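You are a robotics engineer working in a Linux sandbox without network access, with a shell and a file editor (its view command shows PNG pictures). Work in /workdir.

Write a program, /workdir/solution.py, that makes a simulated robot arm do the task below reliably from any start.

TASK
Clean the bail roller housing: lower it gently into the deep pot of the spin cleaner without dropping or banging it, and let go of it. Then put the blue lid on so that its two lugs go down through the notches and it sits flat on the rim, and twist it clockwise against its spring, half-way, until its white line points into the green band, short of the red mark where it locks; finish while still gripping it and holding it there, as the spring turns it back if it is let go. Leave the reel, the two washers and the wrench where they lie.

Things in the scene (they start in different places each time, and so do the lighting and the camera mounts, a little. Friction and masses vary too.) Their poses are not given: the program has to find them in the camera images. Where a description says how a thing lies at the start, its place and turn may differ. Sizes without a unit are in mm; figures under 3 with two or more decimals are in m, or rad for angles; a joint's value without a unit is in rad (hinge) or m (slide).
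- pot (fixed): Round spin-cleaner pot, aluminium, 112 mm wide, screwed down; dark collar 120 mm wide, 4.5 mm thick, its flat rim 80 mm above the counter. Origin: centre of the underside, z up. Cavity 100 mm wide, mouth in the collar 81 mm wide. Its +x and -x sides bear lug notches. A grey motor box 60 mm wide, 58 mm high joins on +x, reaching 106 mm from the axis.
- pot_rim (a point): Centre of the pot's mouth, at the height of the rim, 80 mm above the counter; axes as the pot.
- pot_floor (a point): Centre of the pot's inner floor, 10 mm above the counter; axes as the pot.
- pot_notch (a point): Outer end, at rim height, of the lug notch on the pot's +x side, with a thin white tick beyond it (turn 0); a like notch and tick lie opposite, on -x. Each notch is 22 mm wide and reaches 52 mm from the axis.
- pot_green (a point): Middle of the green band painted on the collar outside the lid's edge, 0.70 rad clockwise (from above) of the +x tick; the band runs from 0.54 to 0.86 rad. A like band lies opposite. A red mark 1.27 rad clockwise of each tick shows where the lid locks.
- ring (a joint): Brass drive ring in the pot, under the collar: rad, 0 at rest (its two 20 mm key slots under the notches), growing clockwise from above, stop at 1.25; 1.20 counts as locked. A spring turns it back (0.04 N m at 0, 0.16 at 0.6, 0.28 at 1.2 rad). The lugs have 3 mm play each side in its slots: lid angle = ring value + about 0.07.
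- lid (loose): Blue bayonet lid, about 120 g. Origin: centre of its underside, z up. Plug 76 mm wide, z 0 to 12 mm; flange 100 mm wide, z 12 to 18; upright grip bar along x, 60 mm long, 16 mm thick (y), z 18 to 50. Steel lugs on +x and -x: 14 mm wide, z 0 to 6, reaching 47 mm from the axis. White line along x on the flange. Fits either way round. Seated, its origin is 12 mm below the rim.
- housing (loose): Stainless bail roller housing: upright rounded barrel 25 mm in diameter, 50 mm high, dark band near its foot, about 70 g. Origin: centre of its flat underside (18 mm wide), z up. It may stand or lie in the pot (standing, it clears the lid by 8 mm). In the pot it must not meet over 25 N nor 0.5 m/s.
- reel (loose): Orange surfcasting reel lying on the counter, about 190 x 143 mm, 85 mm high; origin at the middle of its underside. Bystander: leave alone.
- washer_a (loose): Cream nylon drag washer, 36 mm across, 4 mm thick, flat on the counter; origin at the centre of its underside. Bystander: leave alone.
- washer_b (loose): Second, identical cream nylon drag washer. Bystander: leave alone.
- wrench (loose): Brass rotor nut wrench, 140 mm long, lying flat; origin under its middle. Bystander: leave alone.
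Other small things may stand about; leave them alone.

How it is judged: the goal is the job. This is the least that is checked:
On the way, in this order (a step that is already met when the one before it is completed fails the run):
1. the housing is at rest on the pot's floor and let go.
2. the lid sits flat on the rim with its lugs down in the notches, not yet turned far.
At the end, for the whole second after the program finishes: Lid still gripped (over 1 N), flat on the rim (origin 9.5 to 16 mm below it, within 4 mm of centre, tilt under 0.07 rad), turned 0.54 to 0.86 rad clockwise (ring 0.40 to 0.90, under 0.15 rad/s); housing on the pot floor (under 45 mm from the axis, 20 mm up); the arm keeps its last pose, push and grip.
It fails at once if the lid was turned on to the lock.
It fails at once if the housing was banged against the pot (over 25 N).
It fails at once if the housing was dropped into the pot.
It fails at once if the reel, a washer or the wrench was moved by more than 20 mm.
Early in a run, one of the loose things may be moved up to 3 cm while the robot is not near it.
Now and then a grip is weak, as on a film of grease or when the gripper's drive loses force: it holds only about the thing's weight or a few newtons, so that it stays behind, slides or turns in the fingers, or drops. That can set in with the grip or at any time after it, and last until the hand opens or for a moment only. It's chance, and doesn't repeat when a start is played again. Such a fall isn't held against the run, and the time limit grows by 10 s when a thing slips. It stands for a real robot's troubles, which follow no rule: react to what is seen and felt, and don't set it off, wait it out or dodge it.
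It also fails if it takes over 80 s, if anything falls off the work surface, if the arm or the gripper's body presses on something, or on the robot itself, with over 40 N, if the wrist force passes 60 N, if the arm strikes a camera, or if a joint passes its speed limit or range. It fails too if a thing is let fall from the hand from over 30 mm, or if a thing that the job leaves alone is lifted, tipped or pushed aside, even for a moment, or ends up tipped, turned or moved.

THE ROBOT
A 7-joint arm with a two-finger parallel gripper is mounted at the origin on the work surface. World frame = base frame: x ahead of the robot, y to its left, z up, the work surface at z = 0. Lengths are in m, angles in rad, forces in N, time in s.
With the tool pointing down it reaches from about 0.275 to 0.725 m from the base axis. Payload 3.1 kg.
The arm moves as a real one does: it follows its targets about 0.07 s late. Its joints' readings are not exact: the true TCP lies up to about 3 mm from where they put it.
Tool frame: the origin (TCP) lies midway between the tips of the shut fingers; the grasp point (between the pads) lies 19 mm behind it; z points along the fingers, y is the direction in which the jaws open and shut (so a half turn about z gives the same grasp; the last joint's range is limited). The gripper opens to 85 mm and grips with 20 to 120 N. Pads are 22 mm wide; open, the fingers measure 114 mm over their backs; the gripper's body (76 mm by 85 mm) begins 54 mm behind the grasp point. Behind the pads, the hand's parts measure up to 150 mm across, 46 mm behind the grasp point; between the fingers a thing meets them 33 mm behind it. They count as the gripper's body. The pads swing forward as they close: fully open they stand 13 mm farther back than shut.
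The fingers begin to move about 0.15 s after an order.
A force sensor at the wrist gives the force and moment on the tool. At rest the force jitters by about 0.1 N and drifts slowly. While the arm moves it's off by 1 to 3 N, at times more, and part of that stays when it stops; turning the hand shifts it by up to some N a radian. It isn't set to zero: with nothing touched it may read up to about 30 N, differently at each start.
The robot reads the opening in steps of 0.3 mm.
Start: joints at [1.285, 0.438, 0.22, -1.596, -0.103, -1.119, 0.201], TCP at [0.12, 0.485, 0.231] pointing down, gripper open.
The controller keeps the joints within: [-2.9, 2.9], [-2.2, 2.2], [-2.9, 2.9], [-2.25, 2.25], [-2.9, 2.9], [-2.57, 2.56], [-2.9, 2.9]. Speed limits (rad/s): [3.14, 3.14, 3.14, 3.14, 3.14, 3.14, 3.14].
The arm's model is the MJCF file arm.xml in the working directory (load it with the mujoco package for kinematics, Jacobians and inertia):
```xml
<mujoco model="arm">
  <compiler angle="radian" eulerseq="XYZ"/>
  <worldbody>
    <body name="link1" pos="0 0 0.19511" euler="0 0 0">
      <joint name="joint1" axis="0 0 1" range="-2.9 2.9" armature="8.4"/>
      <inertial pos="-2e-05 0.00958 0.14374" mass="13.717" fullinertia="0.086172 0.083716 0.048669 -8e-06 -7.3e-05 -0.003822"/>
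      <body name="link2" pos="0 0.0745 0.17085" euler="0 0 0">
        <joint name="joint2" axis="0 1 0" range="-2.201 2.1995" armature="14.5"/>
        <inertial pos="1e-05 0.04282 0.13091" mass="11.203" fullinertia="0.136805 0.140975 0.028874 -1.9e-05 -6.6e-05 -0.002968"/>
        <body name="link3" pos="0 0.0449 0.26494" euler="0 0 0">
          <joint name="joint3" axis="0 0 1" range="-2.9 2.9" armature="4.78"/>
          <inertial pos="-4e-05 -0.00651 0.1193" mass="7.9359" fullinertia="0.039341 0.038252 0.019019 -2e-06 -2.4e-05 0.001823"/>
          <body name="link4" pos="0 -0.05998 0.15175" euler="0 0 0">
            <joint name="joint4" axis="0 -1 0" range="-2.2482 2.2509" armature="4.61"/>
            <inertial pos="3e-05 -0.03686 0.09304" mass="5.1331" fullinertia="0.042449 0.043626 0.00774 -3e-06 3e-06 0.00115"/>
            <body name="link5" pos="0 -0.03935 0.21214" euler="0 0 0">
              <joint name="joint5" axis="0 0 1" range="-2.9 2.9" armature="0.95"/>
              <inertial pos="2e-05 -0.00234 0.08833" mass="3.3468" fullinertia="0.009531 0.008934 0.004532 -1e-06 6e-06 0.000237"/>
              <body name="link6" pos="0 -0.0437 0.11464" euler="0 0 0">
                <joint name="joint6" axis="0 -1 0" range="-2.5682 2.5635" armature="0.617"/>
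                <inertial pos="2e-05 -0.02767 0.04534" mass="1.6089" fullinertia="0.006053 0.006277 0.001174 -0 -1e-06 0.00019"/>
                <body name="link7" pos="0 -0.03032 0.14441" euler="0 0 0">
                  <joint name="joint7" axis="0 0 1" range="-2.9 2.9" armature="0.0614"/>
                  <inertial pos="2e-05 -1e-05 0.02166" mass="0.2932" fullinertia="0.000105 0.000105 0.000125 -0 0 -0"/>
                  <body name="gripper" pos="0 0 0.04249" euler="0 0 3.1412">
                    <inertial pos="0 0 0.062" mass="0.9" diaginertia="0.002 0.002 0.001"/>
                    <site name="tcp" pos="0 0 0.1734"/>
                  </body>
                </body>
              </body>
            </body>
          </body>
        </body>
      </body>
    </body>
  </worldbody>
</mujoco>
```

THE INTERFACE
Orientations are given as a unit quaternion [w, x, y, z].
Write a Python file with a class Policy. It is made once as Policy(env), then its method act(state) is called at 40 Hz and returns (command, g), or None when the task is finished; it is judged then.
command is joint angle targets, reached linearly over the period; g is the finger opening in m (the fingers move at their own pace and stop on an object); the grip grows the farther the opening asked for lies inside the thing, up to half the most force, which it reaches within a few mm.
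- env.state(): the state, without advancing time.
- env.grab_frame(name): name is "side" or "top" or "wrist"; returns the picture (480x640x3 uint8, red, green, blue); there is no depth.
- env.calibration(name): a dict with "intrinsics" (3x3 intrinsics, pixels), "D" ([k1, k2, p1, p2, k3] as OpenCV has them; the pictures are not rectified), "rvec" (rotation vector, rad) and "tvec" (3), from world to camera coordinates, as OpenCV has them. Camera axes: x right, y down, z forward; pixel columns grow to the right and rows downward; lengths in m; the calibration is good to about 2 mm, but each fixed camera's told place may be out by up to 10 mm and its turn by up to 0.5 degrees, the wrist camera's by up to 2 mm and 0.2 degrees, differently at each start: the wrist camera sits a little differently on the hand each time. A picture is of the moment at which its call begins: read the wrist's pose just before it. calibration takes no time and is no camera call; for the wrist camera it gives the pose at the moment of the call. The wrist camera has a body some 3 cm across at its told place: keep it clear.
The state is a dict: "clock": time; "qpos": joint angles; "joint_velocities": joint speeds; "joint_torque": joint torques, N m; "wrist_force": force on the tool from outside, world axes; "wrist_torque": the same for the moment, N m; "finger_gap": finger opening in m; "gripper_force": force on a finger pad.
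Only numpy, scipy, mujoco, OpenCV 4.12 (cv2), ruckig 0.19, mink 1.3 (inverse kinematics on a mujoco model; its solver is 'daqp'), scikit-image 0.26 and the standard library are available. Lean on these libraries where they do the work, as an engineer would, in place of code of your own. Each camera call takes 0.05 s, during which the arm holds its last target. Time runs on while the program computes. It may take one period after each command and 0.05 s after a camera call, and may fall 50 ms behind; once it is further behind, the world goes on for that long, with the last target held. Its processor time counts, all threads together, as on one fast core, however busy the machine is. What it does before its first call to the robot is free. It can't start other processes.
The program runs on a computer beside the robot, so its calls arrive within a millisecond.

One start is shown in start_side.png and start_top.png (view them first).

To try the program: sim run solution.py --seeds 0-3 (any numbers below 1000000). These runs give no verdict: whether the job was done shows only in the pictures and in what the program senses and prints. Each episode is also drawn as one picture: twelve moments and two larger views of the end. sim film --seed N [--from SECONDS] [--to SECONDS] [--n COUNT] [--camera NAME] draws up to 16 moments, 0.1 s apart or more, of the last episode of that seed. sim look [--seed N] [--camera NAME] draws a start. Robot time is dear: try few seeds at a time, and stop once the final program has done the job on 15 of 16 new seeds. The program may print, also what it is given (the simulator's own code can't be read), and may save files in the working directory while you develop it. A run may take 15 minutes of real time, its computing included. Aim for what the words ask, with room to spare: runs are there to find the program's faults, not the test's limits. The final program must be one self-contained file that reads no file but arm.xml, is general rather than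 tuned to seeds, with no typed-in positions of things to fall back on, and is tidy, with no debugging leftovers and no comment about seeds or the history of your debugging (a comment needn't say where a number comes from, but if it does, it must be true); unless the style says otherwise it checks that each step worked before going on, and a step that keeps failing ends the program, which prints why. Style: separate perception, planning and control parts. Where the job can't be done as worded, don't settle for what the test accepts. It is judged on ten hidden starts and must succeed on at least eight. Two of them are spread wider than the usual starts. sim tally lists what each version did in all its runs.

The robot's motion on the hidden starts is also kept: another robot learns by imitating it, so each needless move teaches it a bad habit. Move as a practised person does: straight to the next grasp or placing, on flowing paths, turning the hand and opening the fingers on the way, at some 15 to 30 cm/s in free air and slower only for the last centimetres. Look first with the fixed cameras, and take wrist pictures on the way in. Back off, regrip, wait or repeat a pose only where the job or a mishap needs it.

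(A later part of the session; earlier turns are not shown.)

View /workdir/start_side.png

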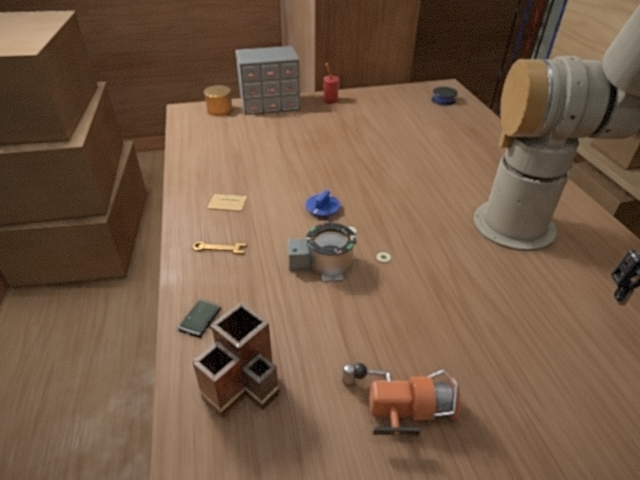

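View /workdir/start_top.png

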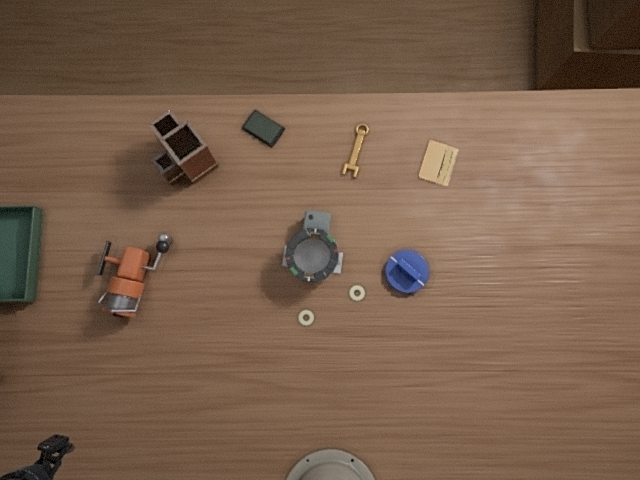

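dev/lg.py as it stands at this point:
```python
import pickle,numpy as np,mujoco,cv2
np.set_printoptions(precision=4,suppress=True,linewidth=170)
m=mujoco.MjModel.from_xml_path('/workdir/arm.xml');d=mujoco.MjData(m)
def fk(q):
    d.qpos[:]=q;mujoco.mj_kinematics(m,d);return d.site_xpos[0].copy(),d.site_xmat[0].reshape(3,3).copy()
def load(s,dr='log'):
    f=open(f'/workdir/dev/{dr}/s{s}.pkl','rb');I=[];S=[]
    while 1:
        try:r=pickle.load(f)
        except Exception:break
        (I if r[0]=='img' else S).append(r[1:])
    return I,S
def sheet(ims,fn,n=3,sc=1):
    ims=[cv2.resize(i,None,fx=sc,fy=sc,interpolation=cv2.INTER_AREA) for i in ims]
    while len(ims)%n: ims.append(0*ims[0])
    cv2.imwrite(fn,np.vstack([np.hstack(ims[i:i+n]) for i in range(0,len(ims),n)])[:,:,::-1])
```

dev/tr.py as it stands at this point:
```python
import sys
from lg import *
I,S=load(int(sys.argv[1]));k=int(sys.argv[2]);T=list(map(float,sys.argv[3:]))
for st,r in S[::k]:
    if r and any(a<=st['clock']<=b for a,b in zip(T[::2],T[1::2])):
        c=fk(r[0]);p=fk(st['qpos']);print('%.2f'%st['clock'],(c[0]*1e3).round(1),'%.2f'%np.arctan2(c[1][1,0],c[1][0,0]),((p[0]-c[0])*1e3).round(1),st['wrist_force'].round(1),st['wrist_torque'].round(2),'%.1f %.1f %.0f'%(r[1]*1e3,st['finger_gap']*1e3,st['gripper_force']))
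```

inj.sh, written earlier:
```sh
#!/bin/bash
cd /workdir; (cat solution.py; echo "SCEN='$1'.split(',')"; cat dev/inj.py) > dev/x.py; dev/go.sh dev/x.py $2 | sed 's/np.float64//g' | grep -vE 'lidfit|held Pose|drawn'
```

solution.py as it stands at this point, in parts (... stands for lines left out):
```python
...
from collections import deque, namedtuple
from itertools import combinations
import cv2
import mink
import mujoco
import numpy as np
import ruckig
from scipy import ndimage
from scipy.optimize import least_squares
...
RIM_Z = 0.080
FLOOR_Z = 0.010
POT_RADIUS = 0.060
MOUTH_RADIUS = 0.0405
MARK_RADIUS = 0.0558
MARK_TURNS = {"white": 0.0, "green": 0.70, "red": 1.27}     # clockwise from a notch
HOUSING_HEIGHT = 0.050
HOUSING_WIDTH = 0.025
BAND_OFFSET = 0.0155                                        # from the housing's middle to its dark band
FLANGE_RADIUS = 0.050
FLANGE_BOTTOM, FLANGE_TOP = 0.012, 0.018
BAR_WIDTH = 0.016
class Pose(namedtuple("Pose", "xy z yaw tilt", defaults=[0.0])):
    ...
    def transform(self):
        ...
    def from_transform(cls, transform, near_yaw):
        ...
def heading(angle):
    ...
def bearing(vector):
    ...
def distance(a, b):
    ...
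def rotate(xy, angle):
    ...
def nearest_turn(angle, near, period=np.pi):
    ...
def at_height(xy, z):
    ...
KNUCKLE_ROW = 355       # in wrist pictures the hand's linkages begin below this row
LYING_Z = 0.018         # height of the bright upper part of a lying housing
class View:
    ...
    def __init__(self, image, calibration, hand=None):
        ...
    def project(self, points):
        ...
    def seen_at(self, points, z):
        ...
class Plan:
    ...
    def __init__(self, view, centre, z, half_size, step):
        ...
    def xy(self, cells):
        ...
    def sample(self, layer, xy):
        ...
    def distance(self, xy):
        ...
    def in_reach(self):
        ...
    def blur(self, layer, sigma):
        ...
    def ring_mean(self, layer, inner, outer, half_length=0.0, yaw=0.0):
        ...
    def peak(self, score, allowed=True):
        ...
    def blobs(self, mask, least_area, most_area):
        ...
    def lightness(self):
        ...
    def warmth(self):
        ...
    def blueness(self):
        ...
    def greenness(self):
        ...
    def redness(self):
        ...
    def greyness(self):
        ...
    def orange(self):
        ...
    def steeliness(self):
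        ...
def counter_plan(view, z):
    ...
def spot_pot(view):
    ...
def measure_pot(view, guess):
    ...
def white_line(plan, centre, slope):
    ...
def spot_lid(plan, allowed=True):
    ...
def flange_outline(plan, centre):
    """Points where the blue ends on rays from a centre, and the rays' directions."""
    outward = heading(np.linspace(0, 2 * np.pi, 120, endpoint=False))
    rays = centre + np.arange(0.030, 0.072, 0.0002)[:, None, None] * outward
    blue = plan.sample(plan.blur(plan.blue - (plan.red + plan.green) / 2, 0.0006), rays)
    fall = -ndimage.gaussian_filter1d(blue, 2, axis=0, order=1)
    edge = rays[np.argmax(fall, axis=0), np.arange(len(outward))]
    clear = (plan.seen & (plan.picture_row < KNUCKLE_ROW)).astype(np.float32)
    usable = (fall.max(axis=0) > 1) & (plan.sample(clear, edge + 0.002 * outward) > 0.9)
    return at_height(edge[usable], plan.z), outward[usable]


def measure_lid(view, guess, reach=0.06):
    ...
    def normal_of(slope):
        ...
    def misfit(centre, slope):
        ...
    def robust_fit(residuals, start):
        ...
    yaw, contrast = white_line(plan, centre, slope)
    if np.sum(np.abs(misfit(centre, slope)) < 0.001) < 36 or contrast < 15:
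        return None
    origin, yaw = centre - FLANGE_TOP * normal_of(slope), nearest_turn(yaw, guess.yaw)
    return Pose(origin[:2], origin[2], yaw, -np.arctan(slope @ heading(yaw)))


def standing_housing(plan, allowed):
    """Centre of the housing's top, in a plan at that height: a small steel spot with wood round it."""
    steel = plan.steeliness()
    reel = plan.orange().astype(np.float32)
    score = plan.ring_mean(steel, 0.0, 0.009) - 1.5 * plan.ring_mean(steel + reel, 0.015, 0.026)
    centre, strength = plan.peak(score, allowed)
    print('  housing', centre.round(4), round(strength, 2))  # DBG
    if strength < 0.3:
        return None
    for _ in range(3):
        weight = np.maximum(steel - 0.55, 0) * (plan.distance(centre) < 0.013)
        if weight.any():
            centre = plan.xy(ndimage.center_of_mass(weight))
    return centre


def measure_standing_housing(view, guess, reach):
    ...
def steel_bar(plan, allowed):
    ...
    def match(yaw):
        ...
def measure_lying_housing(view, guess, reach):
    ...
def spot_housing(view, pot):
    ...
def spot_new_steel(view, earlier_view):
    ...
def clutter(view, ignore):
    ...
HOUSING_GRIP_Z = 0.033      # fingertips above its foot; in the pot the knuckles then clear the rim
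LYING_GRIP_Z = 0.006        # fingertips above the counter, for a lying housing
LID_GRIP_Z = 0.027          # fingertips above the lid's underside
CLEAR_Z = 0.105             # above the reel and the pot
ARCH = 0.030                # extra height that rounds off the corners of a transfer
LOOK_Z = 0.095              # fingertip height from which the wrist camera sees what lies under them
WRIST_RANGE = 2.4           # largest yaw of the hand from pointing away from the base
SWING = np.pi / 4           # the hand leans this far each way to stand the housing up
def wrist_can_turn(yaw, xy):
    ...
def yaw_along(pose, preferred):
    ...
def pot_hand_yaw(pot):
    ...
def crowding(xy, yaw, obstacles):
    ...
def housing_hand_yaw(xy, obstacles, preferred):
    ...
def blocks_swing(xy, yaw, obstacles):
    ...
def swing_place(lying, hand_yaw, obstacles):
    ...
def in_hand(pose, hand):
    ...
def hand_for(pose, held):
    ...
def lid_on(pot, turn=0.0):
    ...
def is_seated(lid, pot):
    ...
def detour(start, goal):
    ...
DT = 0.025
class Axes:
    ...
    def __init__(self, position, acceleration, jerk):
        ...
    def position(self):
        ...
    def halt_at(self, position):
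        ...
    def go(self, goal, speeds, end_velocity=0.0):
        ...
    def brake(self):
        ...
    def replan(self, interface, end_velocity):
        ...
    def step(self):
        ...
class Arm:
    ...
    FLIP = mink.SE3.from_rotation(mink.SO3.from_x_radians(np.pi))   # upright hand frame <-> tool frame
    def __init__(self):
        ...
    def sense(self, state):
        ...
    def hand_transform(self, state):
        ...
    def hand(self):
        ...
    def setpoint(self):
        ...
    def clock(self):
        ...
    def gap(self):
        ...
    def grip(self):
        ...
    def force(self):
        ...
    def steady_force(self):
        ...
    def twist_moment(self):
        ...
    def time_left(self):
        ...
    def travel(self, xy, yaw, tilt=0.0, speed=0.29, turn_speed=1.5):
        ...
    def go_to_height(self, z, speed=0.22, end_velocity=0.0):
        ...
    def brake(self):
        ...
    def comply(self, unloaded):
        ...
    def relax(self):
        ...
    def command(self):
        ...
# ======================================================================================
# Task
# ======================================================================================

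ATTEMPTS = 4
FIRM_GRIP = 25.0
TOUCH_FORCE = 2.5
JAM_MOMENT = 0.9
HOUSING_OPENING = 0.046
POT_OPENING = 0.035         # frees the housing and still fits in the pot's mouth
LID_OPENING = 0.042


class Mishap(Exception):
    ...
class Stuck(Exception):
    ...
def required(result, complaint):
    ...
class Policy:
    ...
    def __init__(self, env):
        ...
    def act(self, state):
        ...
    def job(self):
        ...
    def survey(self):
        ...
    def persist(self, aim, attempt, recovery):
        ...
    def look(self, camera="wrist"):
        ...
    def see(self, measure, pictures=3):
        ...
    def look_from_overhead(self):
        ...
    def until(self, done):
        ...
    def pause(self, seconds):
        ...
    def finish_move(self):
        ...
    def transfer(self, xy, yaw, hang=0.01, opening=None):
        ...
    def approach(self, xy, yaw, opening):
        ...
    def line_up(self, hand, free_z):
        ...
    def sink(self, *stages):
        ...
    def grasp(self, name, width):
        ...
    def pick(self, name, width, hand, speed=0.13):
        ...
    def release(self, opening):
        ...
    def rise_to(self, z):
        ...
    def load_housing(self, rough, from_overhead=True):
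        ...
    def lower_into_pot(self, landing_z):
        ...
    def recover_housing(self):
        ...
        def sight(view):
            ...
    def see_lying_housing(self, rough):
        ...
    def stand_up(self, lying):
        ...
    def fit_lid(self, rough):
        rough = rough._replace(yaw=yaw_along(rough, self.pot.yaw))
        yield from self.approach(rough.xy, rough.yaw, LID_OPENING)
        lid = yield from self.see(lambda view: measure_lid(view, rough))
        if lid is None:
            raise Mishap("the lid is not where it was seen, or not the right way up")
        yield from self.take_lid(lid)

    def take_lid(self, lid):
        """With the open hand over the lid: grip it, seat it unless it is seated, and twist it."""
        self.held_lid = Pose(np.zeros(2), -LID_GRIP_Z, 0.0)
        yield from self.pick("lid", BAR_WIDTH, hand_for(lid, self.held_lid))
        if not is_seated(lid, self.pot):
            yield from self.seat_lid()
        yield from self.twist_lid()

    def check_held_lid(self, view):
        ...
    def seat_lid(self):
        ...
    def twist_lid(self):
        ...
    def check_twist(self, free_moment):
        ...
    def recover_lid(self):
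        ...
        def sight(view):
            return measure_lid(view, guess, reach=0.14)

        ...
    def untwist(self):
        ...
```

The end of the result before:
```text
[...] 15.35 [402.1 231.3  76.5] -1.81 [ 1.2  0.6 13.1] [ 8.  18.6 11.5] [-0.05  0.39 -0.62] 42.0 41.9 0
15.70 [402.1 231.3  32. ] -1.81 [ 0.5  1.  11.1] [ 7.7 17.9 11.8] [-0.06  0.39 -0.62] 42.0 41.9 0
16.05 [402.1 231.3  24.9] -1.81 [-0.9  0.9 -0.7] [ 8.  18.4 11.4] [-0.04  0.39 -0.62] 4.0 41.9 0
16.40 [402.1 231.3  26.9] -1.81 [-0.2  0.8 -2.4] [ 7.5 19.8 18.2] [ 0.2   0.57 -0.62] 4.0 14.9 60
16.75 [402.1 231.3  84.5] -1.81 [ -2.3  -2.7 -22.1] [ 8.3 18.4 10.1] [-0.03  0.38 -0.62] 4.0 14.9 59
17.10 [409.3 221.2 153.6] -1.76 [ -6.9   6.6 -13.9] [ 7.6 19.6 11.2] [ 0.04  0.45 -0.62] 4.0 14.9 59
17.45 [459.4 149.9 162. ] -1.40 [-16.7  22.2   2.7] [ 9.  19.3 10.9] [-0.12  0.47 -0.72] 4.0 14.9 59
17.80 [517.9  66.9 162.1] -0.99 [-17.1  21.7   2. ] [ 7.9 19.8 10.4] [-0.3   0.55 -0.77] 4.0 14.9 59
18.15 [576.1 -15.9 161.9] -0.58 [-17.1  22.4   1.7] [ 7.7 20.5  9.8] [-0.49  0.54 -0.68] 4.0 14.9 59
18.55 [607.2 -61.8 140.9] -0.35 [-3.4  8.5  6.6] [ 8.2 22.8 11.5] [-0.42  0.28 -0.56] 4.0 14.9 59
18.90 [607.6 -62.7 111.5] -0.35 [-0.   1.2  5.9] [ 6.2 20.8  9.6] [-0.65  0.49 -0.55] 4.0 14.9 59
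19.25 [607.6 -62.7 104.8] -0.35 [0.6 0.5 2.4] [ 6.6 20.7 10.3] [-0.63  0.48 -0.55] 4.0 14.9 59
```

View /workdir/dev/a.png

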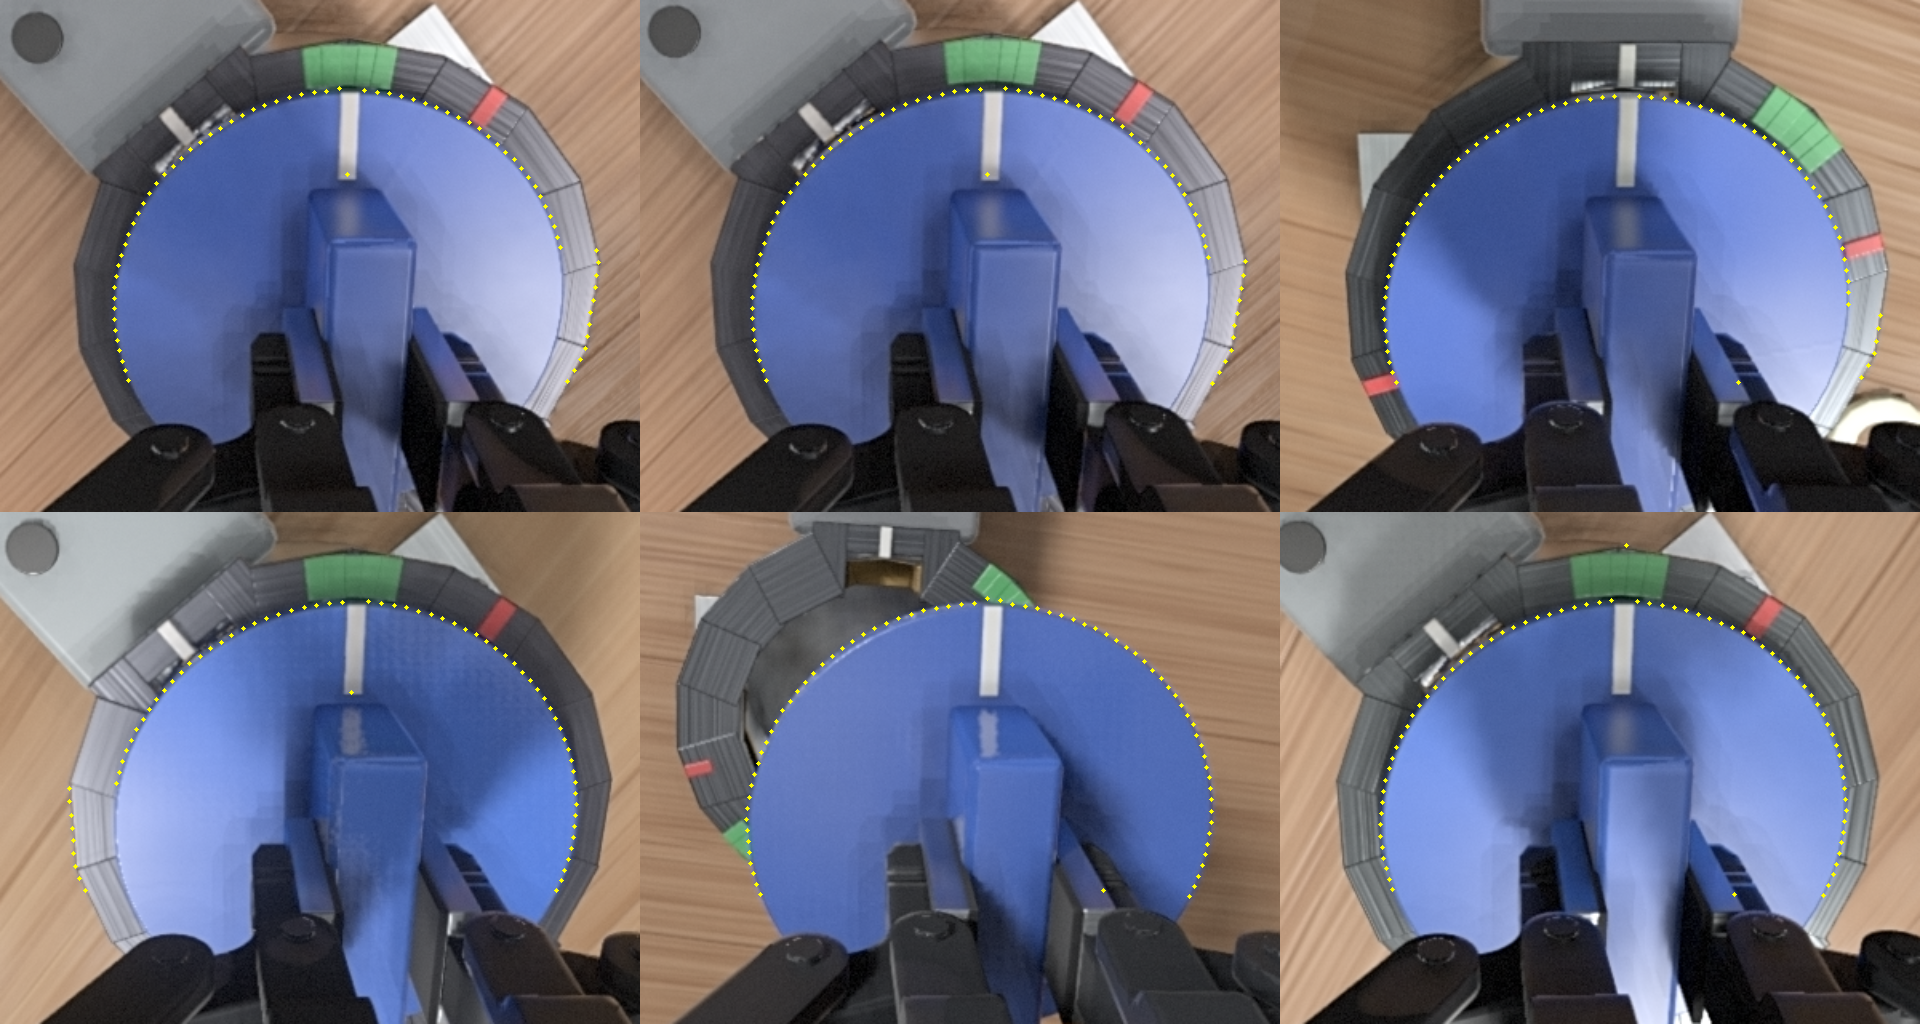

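```bash
cd /workdir; python - <<'E'
s=open('solution.py').read()
s=s.replace('''    fall = -ndimage.gaussian_filter1d(blue, 2, axis=0, order=1)
''','''    # Cut off at grey, so that a step from the collar to the wood does not count.
    fall = -ndimage.gaussian_filter1d(np.maximum(blue, 5), 2, axis=0, order=1)
''').replace("fall.max(axis=0) > 1)","fall.max(axis=0) > 0.8)")
s=s.replace("JAM_MOMENT = 0.9","JAM_MOMENT = 1.1")
s=s.replace('''        if not is_seated(lid, self.pot):
            yield from self.seat_lid()
''','''        if not is_seated(lid, self.pot):
            yield from self.seat_lid()
        elif self.arm.force[2] - self.unloaded[2] < TOUCH_FORCE:
            yield from self.sink((self.arm.setpoint.z - 0.004, 0.009))
''')
s=s.replace('''def standing_housing(''','''def measure_loose_lid(view, guess, reach):
    """As measure_lid, for a lid that may be on the counter or on the pot."""
    heights = sorted((0.0, RIM_Z - FLANGE_BOTTOM), key=lambda z: abs(z - guess.z))
    return next(filter(None, (measure_lid(view, guess._replace(z=z), reach) for z in heights)), None)


def standing_housing(''',1)
s=s.replace("lambda view: measure_lid(view, rough))","lambda view: measure_loose_lid(view, rough, 0.06))").replace("return measure_lid(view, guess, reach=0.14)","return measure_loose_lid(view, guess, 0.14)")
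open('solution.py','w').write(s)
E
cd dev; cat > t6.py <<'E'
import sys;sys.path.insert(0,'/workdir')
from lg import *
import solution as S
for s in (103,104,106,108,110,113):
  for i in load(s,'keep')[0][-3:]:
    v=S.View(i[1],i[2]);p,R=fk(i[3]['qpos']);S.measure_lid(v,S.Pose(p[:2],p[2]-.027,0.))
E
python t6.py; cat > pl.py <<'E'
import sys
from lg import *
im=np.full((900,1800,3),255,np.uint8)
for row,s in enumerate(map(int,sys.argv[2:])):
    I,S=load(s,sys.argv[1]);t=np.array([x[0]['clock'] for x in S]);P=np.array([fk(x[0]['qpos'])[0] for x in S]);V=np.gradient(P,t,axis=0)
    y0=row*300+280
    for val,c in((P[:,2],(0,150,0)),(np.linalg.norm(V,axis=1)*.7,(255,0,0)),(np.array([x[0]['finger_gap'] for x in S]),(0,0,255))):
        cv2.polylines(im,[np.c_[t*90,y0-val*1000].astype(np.int32)],False,c,1,cv2.LINE_AA)
    cv2.line(im,(0,y0),(1800,y0),(0,0,0))
    for k in range(20): cv2.putText(im,str(k),(k*90,y0+14),0,.4,(0,0,0))
    for i in I: cv2.circle(im,(int(i[3]['clock']*90),y0),3,(255,0,255),-1)
cv2.imwrite('a.png',im)
E
python pl.py keep 103 107 108
```

View /workdir/dev/a.png

```text
  lidfit [575.3 -12.1 153.8] [575.2 -12.  153.3] [ 0.024 -0.014] 9e-05 8e-05
  lidfit [573.2  10.   86.6] [573.2   9.9  86.8] [0.024 0.009] 0.00013 8e-05
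  lidfit [573.5  10.2  86.5] [573.6  10.1  87. ] [0.033 0.001] 0.00016 0.0001
  lidfit [602.2 -83.2 152.5] [602.3 -83.3 153.1] [0.013 0.03 ] 0.00015 0.00017
  lidfit [604.8 -95.6  84.3] [604.9 -95.6  84.6] [0.042 0.033] 0.00024 0.00011
  lidfit [605.  -95.3  84.3] [605.  -95.4  84.8] [0.044 0.006] 0.00024 0.00013
  lidfit [467.6  67.   87.7] [467.6  66.9  88.1] [ 0.033 -0.014] 0.00019 0.00013
  lidfit [467.3  67.4  87.4] [467.4  67.4  87.7] [0.061 0.002] 0.00023 0.00011
  lidfit [467.   67.5  87.7] [466.9  67.4  88.1] [ 0.034 -0.017] 0.00021 0.0001
  lidfit [468.3 159.  153.9] [468.3 159.1 154.1] [0.059 0.015] 0.00026 0.00013
  lidfit [446.8 166.3  86.6] [446.9 166.4  86.9] [0.042 0.023] 0.00022 0.0001
  lidfit [447.6 166.8  86.4] [447.6 166.7  86.9] [0.038 0.003] 0.0002 0.00013
  lidfit [608.6 -62.   85. ] [608.7 -62.1  85.4] [ 0.046 -0.003] 0.00022 0.00011
  lidfit [608. -62.  85.] [608.  -62.   85.2] [ 0.048 -0.011] 0.00022 0.00012
  lidfit [610.2 -62.   85.3] [610.1 -62.1  85.8] [ 0.037 -0.022] 0.00024 0.00011
  lidfit [657.   12.5 157. ] [657.   12.5 157.3] [ 0.037 -0.004] 0.00016 0.00014
  lidfit [653.3  34.4  87.1] [653.3  34.3  87.6] [ 0.037 -0.017] 0.00022 0.00011
```

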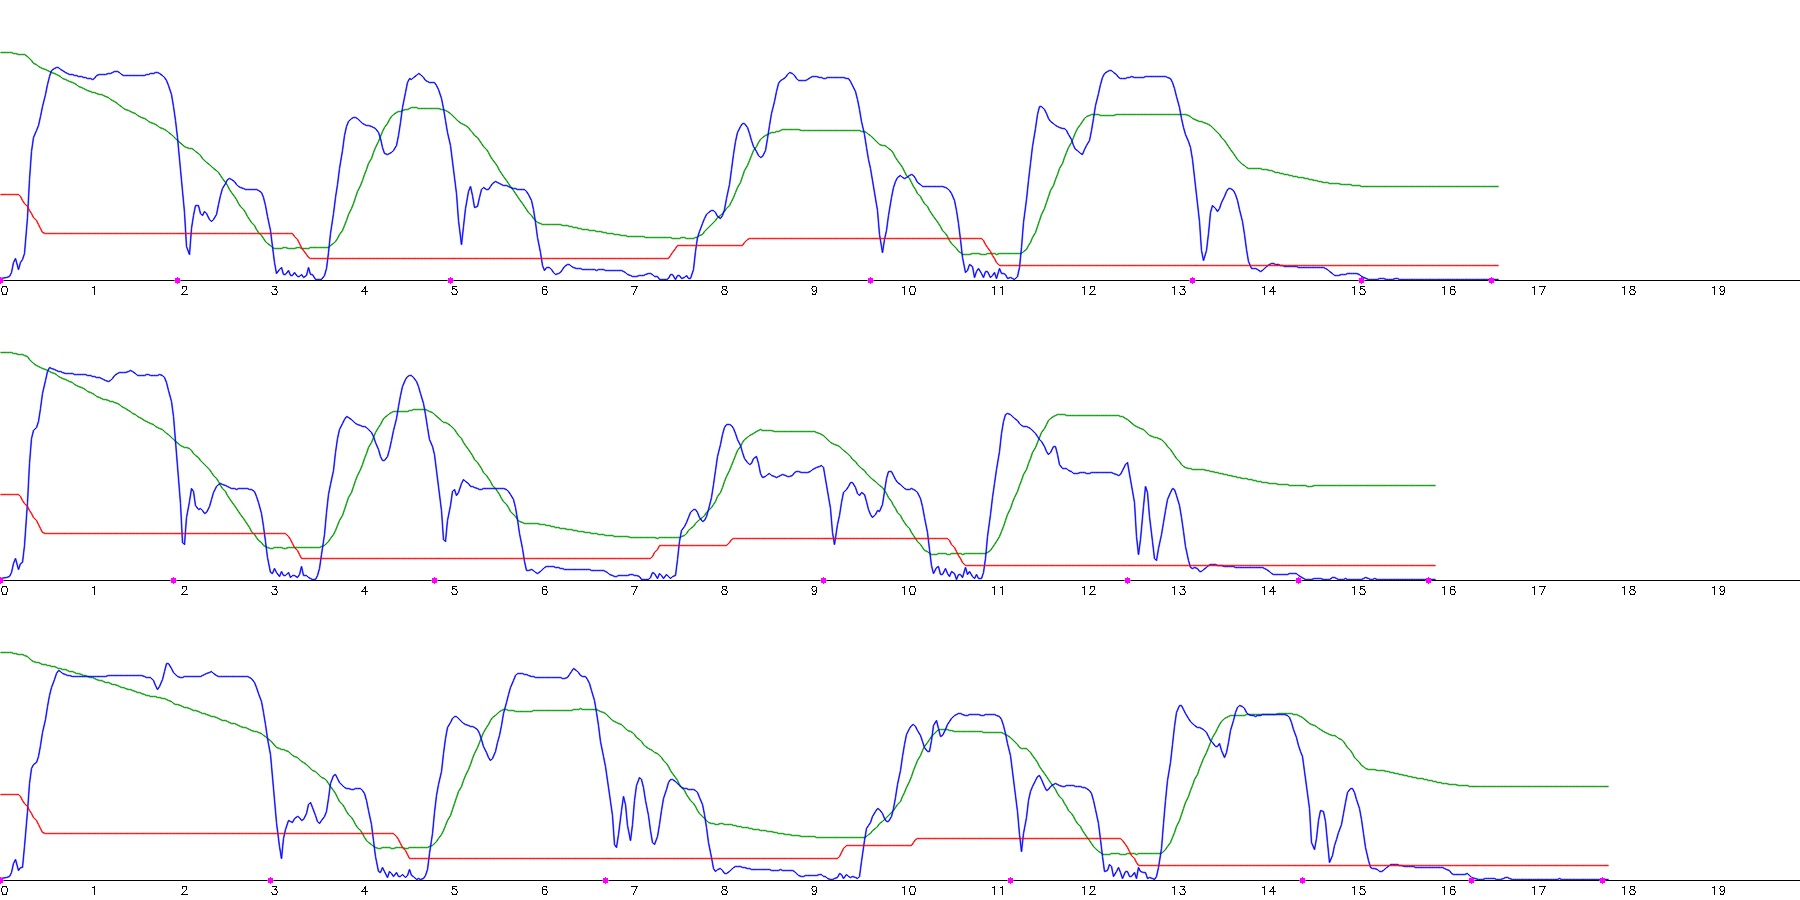

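```bash
cd /workdir/dev; cat > en.py <<'E'
import sys
from lg import *
for s in map(int,sys.argv[2:]):
    I,S=load(s,sys.argv[1]);P=np.array([fk(x[0]['qpos'])[0] for x in S]);t=np.array([x[0]['clock'] for x in S])
    e=np.argmin(abs(t-I[-2][3]['clock']));k=e
    while P[k,2]<P[e,2]+.012:k-=1
    F=np.array([x[0]['wrist_force'] for x in S])
    print(s,((P[k]-P[e])[:2]*1e3).round(1),np.abs(F[k:e-2]-F[k-5]).max(0).round(1))
E
python en.py keep 103 104 107 108 109 113 105; cd ..; dev/inj.sh Hover,Lmid 11; dev/inj.sh Loff 12;  dev/inj.sh Hmid,Lover 14,15
```

```text
103 [ 0.1 -0.3] [0.6 0.6 0.2]
104 [-0.1 -0.5] [0.7 0.4 0.5]
107 [ 0.1 -0. ] [0.5 0.3 0.6]
108 [ 0.2 -0. ] [0.4 0.6 0.5]
109 [0.1 0.5] [0.6 0.6 0.5]
113 [-100.6  164.8] [4.2 3.9 4.3]
105 [-37.6 -52.5] [ 2.8  4.5 18.9]
seed 11: ran (25.42 s)
  peaks (forces smoothed over 0.04 s; joint_speed as a share of its limit): {'wrist_N': 19.83, 'joint_speed': 0.28}
  printed:
    look top 0.0 [0.1186 0.4845 0.2275]
      housing [ 0.476 -0.198] 0.7
    look wrist 3.0 [ 0.4685 -0.1776  0.1395]
      housing [ 0.4919 -0.2211] 0.92
    look wrist 6.17 [ 0.6111 -0.0883  0.1666]
      pot Pose(xy=array([ 0.63426809, -0.06831724]), z=(0.07699052039131735), yaw=(-0.4720432268285375), tilt=0.0)
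    INJECT Hover 6.575
    Mishap at 7.1 s: the load slipped out of the fingers.
    look wrist 9.38 [0.4114 0.2204 0.1437]
    INJECT Lmid 11.65
    Mishap at 12.2 s: the load slipped out of the fingers.
    look wrist 12.75 [0.543  0.0451 0.1619]
    look wrist 13.4 [0.5451 0.0441 0.2006]
    look top 15.88 [0.2038 0.4001 0.1748]
    look wrist 17.3 [0.4283 0.1995 0.1382]
    look wrist 20.65 [ 0.6184 -0.053   0.1592]
    touch 22.6 0.0952 [-0.7  0.7  5.4]
    lid down 0.0012
    look wrist 22.6 [ 0.6377 -0.0686  0.0952]
    look wrist 24.05 [ 0.6366 -0.0714  0.0952]
    end 0.688 (array([ 0.00037902, -0.00071647]), (-0.012706455228448335)) [-1.1  1.5 20.7] 0.28
    Done: the housing is in the pot and the lid is held in the green band.
1 run
seed 12: ran (27.27 s)
  peaks (forces smoothed over 0.04 s; joint_speed as a share of its limit): {'wrist_N': 19.38, 'joint_speed': 0.29}
  printed:
    look top 0.0 [0.1186 0.4845 0.2275]
      housing [0.558 0.12 ] 0.8
    look wrist 2.27 [0.5409 0.1339 0.1393]
      housing [0.5796 0.1213] 0.9
    look wrist 5.5 [ 0.5176 -0.0046  0.1663]
      pot Pose(xy=array([ 0.50642711, -0.02743995]), z=(0.07990816379171431), yaw=(-0.32368399332512543), tilt=0.0)
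    touch 7.85 0.0421 [-0.2  0.4  6.2]
    housing down -0.0003
    look wrist 9.62 [ 0.4827 -0.1828  0.1442]
    look wrist 12.6 [ 0.5053 -0.0425  0.162 ]
    touch 13.7 0.1056 [-3.5 -0.1 13.1]
    lid down 0.012
    look wrist 13.7 [ 0.5102 -0.0245  0.1056]
    The lid is not down on the rim; lifting it a little to line it up again.
    look wrist 14.22 [ 0.5109 -0.025   0.1229]
    touch 15.2 0.1056 [-4.   0.6 14.7]
    lid down 0.0119
    look wrist 15.2 [ 0.51   -0.0241  0.1056]
    The lid is not down on the rim; lifting it a little to line it up again.
    touch 16.85 0.1057 [-2.9  0.  12.6]
    Mishap at 16.9 s: the lid does not go down on to the rim.
    look wrist 17.2 [ 0.51   -0.0242  0.1052]
    look wrist 18.32 [ 0.5087 -0.0242  0.1128]
    touch 19.3 0.1145 [-2.6  0.5 11.8]
    lid down 0.0181
    look wrist 19.3 [ 0.5138 -0.0247  0.1145]
    The lid is not down on the rim; lifting it a little to line it up again.
    look wrist 19.75 [ 0.5121 -0.0252  0.1232]
    touch 21.625 0.1064 [-0.3  0.1  3.2]
    lid down 0.0027
    look wrist 21.62 [ 0.5076 -0.0275  0.1064]
    Mishap at 22.2 s: the lid jams.
    look wrist 23.4 [ 0.5083 -0.0274  0.1052]
    touch 24.475 0.0965 [0.7 0.5 5.3]
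    look wrist 25.9 [ 0.5067 -0.0268  0.0965]
    end 0.691 (array([0.00019948, 0.00035398]), (-0.011400572602276449)) [1.5 0.6 2.2] 0.51
    Done: the housing is in the pot and the lid is held in the green band.
1 run
seed 14: ran (49.73 s)
  peaks (forces smoothed over 0.04 s; joint_speed as a share of its limit): {'wrist_N': 17.55, 'joint_speed': 0.42}
  printed:
    look top 0.0 [0.1186 0.4845 0.2275]
      housing [ 0.472 -0.172] 0.74
    look wrist 2.92 [ 0.4644 -0.1545  0.1394]
      housing [ 0.4723 -0.1826] 0.88
    INJECT Hmid 5.275
    Mishap at 5.8 s: the load slipped out of the fingers.
    look wrist 6.88 [ 0.6348 -0.0715  0.2001]
      bar [ 0.6279 -0.1471] 0.62
      lying [ 0.626  -0.1439] [0.0066 0.0166] 0.04 0.019000000000000038
      housing [ 0.5749 -0.1171] 0.39
    look wrist 7.45 [ 0.5949 -0.0966  0.1573]
      housing [ 0.5317 -0.1052] 0.57
    Mishap at 9.9 s: the fingers did not close on the housing.
    look wrist 10.97 [ 0.5313 -0.1071  0.0962]
      bar [ 0.5683 -0.124 ] 0.71
      lying [ 0.5728 -0.1215] [0.0073 0.0148] 0.34 0.02100000000000004
    look wrist 11.47 [ 0.5569 -0.1143  0.1312]
      bar [ 0.5668 -0.1255] 0.68
      lying [ 0.5725 -0.1223] [0.0072 0.0143] 0.37 0.02100000000000004
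    touch 16.925 0.0051 [-0.1  2.1 12.8]
    look wrist 17.95 [ 0.4282 -0.2946  0.07  ]
      bar [ 0.4272 -0.2996] 0.91
      lying [ 0.4275 -0.2996] [0.0052 0.0131] 0.38 -0.016999999999999994
    touch 25.4 0.0229 [-0.9 -1.1  4.6]
    look wrist 28.6 [ 0.4273 -0.3002  0.1445]
      housing [ 0.4275 -0.3006] 0.86
    look wrist 31.88 [ 0.6209 -0.0879  0.1656]
      pot Pose(xy=array([ 0.63346927, -0.07274221]), z=(0.07829495144423726), yaw=(0.3559420554413255), tilt=0.0)
    touch 34.175 0.0425 [-0.5  0.8  3.7]
    housing down -0.0001
    look wrist 36.65 [0.6118 0.2857 0.1453]
    look wrist 40.38 [ 0.63   -0.0587  0.1634]
    INJECT Lover 40.85
    touch 41.35 0.1085 [-0.7  1.6  3.1]
    lid down 0.0162
    look wrist 41.35 [ 0.6351 -0.0712  0.1085]
    Mishap at 41.4 s: the grip on the lid gave way.
    look wrist 41.75 [ 0.635  -0.0716  0.1073]
    touch 42.8 0.0952 [-0.1  0.7  3.4]
    Mishap at 43.0 s: the grip on the lid gave way.
    look wrist 44.02 [ 0.6334 -0.0728  0.0945]
    touch 44.8 0.0947 [-0.4  1.7  3.3]
    Mishap at 45.0 s: the grip on the lid gave way.
    look wrist 46.33 [ 0.6333 -0.0738  0.0945]
    touch 46.925 0.0953 [-0.2  3.  22.1]
    look wrist 48.35 [ 0.6348 -0.0732  0.0955]
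    end 0.715 (array([ 0.0006713 , -0.00089058]), (-0.01285856277839896)) [1.4 4.6 2.3] 0.27
    Done: the housing is in the pot and the lid is held in the green band.
seed 15: ran (42.25 s)
  peaks (forces smoothed over 0.04 s; joint_speed as a share of its limit): {'wrist_N': 29.14, 'joint_speed': 0.48}
  printed:
    look top 0.0 [0.1186 0.4845 0.2275]
      housing [ 0.432 -0.268] 0.57
    look wrist 3.2 [ 0.4198 -0.2517  0.1414]
      housing [ 0.4195 -0.2987] 0.88
    INJECT Hmid 5.8
    Mishap at 6.3 s: the load slipped out of the fingers.
    look wrist 7.3 [ 0.4649 -0.0565  0.2013]
      bar [ 0.3923 -0.1896] 0.92
      lying [ 0.3919 -0.1889] [0.006  0.0128] 0.58 -0.01299999999999999
    look wrist 8.18 [ 0.4006 -0.1716  0.1484]
      bar [ 0.3939 -0.1909] 0.89
      lying [ 0.3924 -0.1904] [0.0054 0.013 ] 0.51 -0.01199999999999999
    touch 13.625 0.0052 [-1.   2.7 13.4]
    look wrist 14.65 [ 0.4282 -0.2946  0.0701]
      bar [ 0.4312 -0.2956] 0.91
      lying [ 0.4318 -0.2945] [0.0051 0.0131] 0.5 -0.01199999999999999
    touch 21.825 0.0258 [-0.7 -0.5  5.1]
    look wrist 25.73 [ 0.4338 -0.295   0.1442]
      housing [ 0.4338 -0.2945] 0.87
    look wrist 29.05 [ 0.4723 -0.0086  0.167 ]
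      pot Pose(xy=array([0.47393225, 0.00289573]), z=(0.07726535654516642), yaw=(-0.45780609093766245), tilt=0.0)
    touch 31.35 0.0423 [-0.1  0.2  6.7]
    housing down -0.0002
    look wrist 33.62 [0.5025 0.3052 0.1431]
    look wrist 37.12 [0.4761 0.0182 0.16  ]
    INJECT Lover 37.525
    touch 38.025 0.109 [-1.1  0.9  9.4]
    lid down 0.0161
    look wrist 38.02 [0.4747 0.0007 0.109 ]
    Mishap at 38.0 s: the grip on the lid gave way.
    look wrist 38.42 [0.4753 0.0008 0.1085]
    touch 39.425 0.0959 [-3.5 -8.2 27.1]
    look wrist 40.88 [0.4742 0.0019 0.0959]
    end 0.695 (array([0.00069653, 0.00231187]), (-0.011332355946697625)) [-2.3 -5.5 12.7] 0.31
    Done: the housing is in the pot and the lid is held in the green band.
2 run
```

```bash
cd /workdir/dev; cp log/s14.pkl keep/s114.pkl; python tr.py 14 2 41.9 43.2 44.4 45.2; python -c "
from lg import *
I,_=load(14);J,_=load(12)
sheet([I[k][1] for k in (2,3,4,5,-5,-4)]+[J[k][1] for k in (5,7)],'a.png',4,.75)"
```

View /workdir/dev/a.png

```text
41.90 [634.7 -72.1 108.5] 0.36 [ 0.8  0.2 -0.5] [ 7.2  5.8 -3. ] [-0.12  0.01 -0.18] 42.0 41.9 0
41.95 [634.  -72.7 108.1] 0.36 [ 1.5  0.9 -0.1] [ 7.2  5.8 -3.3] [-0.11  0.02 -0.19] 42.0 41.9 0
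42.00 [633.8 -72.9 106.6] 0.36 [1.7 1.2 1.3] [ 7.2  6.4 -3.1] [-0.09  0.   -0.19] 42.0 41.9 0
42.05 [633.7 -72.9 103.9] 0.36 [1.  0.6 3.7] [ 7.5  6.  -2.5] [-0.1  -0.   -0.18] 42.0 41.9 0
42.10 [633.7 -72.9 100.7] 0.36 [ 0.1 -0.   5.8] [ 6.5  5.7 -3.1] [-0.15  0.06 -0.18] 42.0 41.9 0
42.15 [633.7 -72.9  97.9] 0.36 [0.7 0.1 7.1] [ 6.9  5.7 -2.9] [-0.14  0.02 -0.18] 42.0 41.9 0
42.20 [633.7 -72.9  96. ] 0.36 [1.2 0.5 6.4] [ 7.5  6.  -2.5] [-0.11 -0.01 -0.18] 42.0 41.9 0
42.25 [633.7 -72.9  95.4] 0.36 [0.5 0.5 3.4] [ 7.   5.8 -3.5] [-0.1   0.01 -0.18] 42.0 41.9 0
42.30 [633.7 -72.9  95.3] 0.36 [-0.5  0.5  0.5] [ 7.2  6.  -4.2] [-0.12  0.04 -0.19] 42.0 41.9 0
42.35 [633.7 -72.9  95.3] 0.36 [-0.9  0.4 -0.7] [ 7.  6. -4.] [-0.12  0.05 -0.19] 4.0 41.9 0
42.40 [633.7 -72.9  95.3] 0.36 [-0.6  0.3 -0.5] [ 7.4  6.1 -3.4] [-0.11  0.01 -0.19] 4.0 41.9 0
42.45 [633.7 -72.9  95.3] 0.36 [-0.2  0.1 -0.1] [ 7.4  6.  -2.9] [-0.13 -0.   -0.18] 4.0 41.9 0
42.50 [633.7 -72.9  95.3] 0.36 [-0.4  0.2 -0.4] [ 7.1  6.1 -3.5] [-0.12  0.01 -0.19] 4.0 39.6 0
42.55 [633.7 -72.9  95.3] 0.36 [-0.5  0.2 -0.5] [ 6.9  6.2 -3.6] [-0.11  0.02 -0.19] 4.0 32.4 0
42.60 [633.7 -72.9  95.3] 0.36 [-0.2  0.1 -0.3] [ 7.3  6.  -3.1] [-0.12  0.01 -0.19] 4.0 24.9 0
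42.65 [633.7 -72.9  95.3] 0.36 [-0.2  0.2 -0.3] [ 7.2  5.9 -3.3] [-0.13  0.01 -0.18] 4.0 17.5 0
42.70 [633.7 -72.9  95.3] 0.36 [0.4 0.1 0.2] [ 9.3  5.3 -3.2] [-0.16 -0.2  -0.19] 4.0 14.9 61
42.75 [633.7 -72.9  95. ] 0.36 [0.1 0.2 0.2] [ 4.9  5.9 -2.6] [-0.12  0.27 -0.19] 4.0 14.9 61
42.80 [633.7 -72.9  95.2] 0.36 [0.  0.1 0. ] [7.2 6.6 0.2] [-0.01  0.05 -0.18] 4.0 14.9 62
42.85 [633.7 -72.9  95.2] 0.36 [ 0.   0.1 -0. ] [6.9 6.3 0.2] [-0.06  0.09 -0.17] 4.0 14.9 62
42.90 [633.7 -72.9  95.2] 0.35 [ 0.   0.1 -0. ] [ 7.4  5.5 -3.6] [-0.13  0.01 -0.19] 4.0 15.2 46
42.95 [633.7 -72.9  95.2] 0.34 [-0.1  0.2 -0.2] [ 7.4  5.8 -2.4] [-0.14 -0.04 -0.16] 4.0 15.9 9
43.00 [633.7 -72.9  95.2] 0.31 [-0.2  0.2 -0.2] [ 7.2  5.7 -3.7] [-0.13 -0.   -0.17] 4.0 15.9 5
43.05 [633.7 -72.9  95.2] 0.29 [-0.1  0.2 -0.2] [ 7.1  6.  -3.8] [-0.13 -0.03 -0.17] 4.0 15.9 5
43.10 [633.7 -72.9  95.2] 0.26 [-0.1  0.2 -0.2] [ 7.3  6.1 -3.4] [-0.13 -0.01 -0.18] 4.0 15.9 5
43.15 [633.7 -72.9  95.2] 0.23 [-0.1  0.3 -0.2] [ 6.5  7.4 -3.1] [ 0.11  0.09 -0.1 ] 4.0 15.9 5
43.20 [633.7 -72.9  95.2] 0.21 [-0.1  0.5 -0.2] [ 6.7  6.9 -3.2] [ 0.15  0.1  -0.1 ] 4.0 15.9 5
44.40 [633.7 -73.5  95.2] 0.31 [-0.4 -0.3 -0.6] [ 7.1  6.  -3.3] [-0.13  0.02 -0.18] 4.0 41.9 0
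44.45 [633.7 -73.5  95.2] 0.31 [-0.4 -0.4 -0.6] [ 7.3  6.  -3.4] [-0.12  0.02 -0.19] 4.0 41.9 0
44.50 [633.7 -73.5  95.2] 0.31 [-0.4 -0.4 -0.6] [ 7.1  6.  -3.3] [-0.12  0.01 -0.18] 4.0 39.6 0
44.55 [633.7 -73.5  95.2] 0.31 [-0.4 -0.3 -0.6] [ 7.2  6.  -3.4] [-0.12  0.02 -0.18] 4.0 32.4 0
44.60 [633.7 -73.5  95.2] 0.31 [-0.4 -0.3 -0.6] [ 7.2  6.  -3.4] [-0.12  0.02 -0.19] 4.0 24.9 0
44.65 [633.7 -73.5  95.2] 0.31 [-0.4 -0.4 -0.6] [ 7.2  6.6 -1. ] [ 0.27  0.11 -0.18] 4.0 17.5 1
44.70 [633.7 -73.5  95.2] 0.31 [ 0.  -0.2 -0.1] [ 8.6  6.3 -3.4] [ 0.02 -0.11 -0.16] 4.0 14.9 60
44.75 [633.7 -73.5  94.8] 0.31 [-0.2 -0.  -0.1] [ 5.8  7.  -2.7] [ 0.09  0.26 -0.13] 4.0 14.9 60
44.80 [633.7 -73.5  94.7] 0.31 [-0.3 -0.2  0. ] [ 6.8  7.8 -0.1] [ 0.27  0.1  -0.13] 4.0 14.9 61
44.85 [633.7 -73.5  94.7] 0.31 [-0.3 -0.2  0. ] [ 6.6  7.2 -0.3] [ 0.17  0.12 -0.11] 4.0 14.9 61
44.90 [633.7 -73.5  94.7] 0.31 [-0.3 -0.2 -0. ] [6.5 7.4 0.2] [ 0.17  0.14 -0.09] 4.0 14.9 61
44.95 [633.7 -73.5  94.7] 0.29 [-0.3 -0.2 -0. ] [ 6.4  7.5 -0.3] [ 0.11  0.11 -0.1 ] 4.0 14.9 61
45.00 [633.7 -73.4  94.7] 0.27 [-0.3 -0.2 -0. ] [ 6.8  7.1 -2.9] [ 0.1   0.06 -0.14] 4.0 15.2 46
45.05 [633.6 -73.4  94.7] 0.24 [-0.4 -0.2 -0.2] [ 7.   7.2 -2.1] [ 0.1   0.03 -0.1 ] 4.0 15.9 11
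45.10 [633.6 -73.4  94.7] 0.20 [-0.4 -0.2 -0.2] [ 6.5  7.7 -2.8] [ 0.19  0.09 -0.1 ] 4.0 15.9 7
45.15 [633.6 -73.3  94.7] 0.16 [-0.4 -0.2 -0.2] [ 7.   7.6 -2.8] [ 0.23  0.14 -0.08] 4.0 15.9 7
45.20 [633.6 -73.3  94.7] 0.12 [-0.4 -0.2 -0.2] [ 6.6  7.9 -2.7] [ 0.28  0.13 -0.07] 4.0 15.9 7
```

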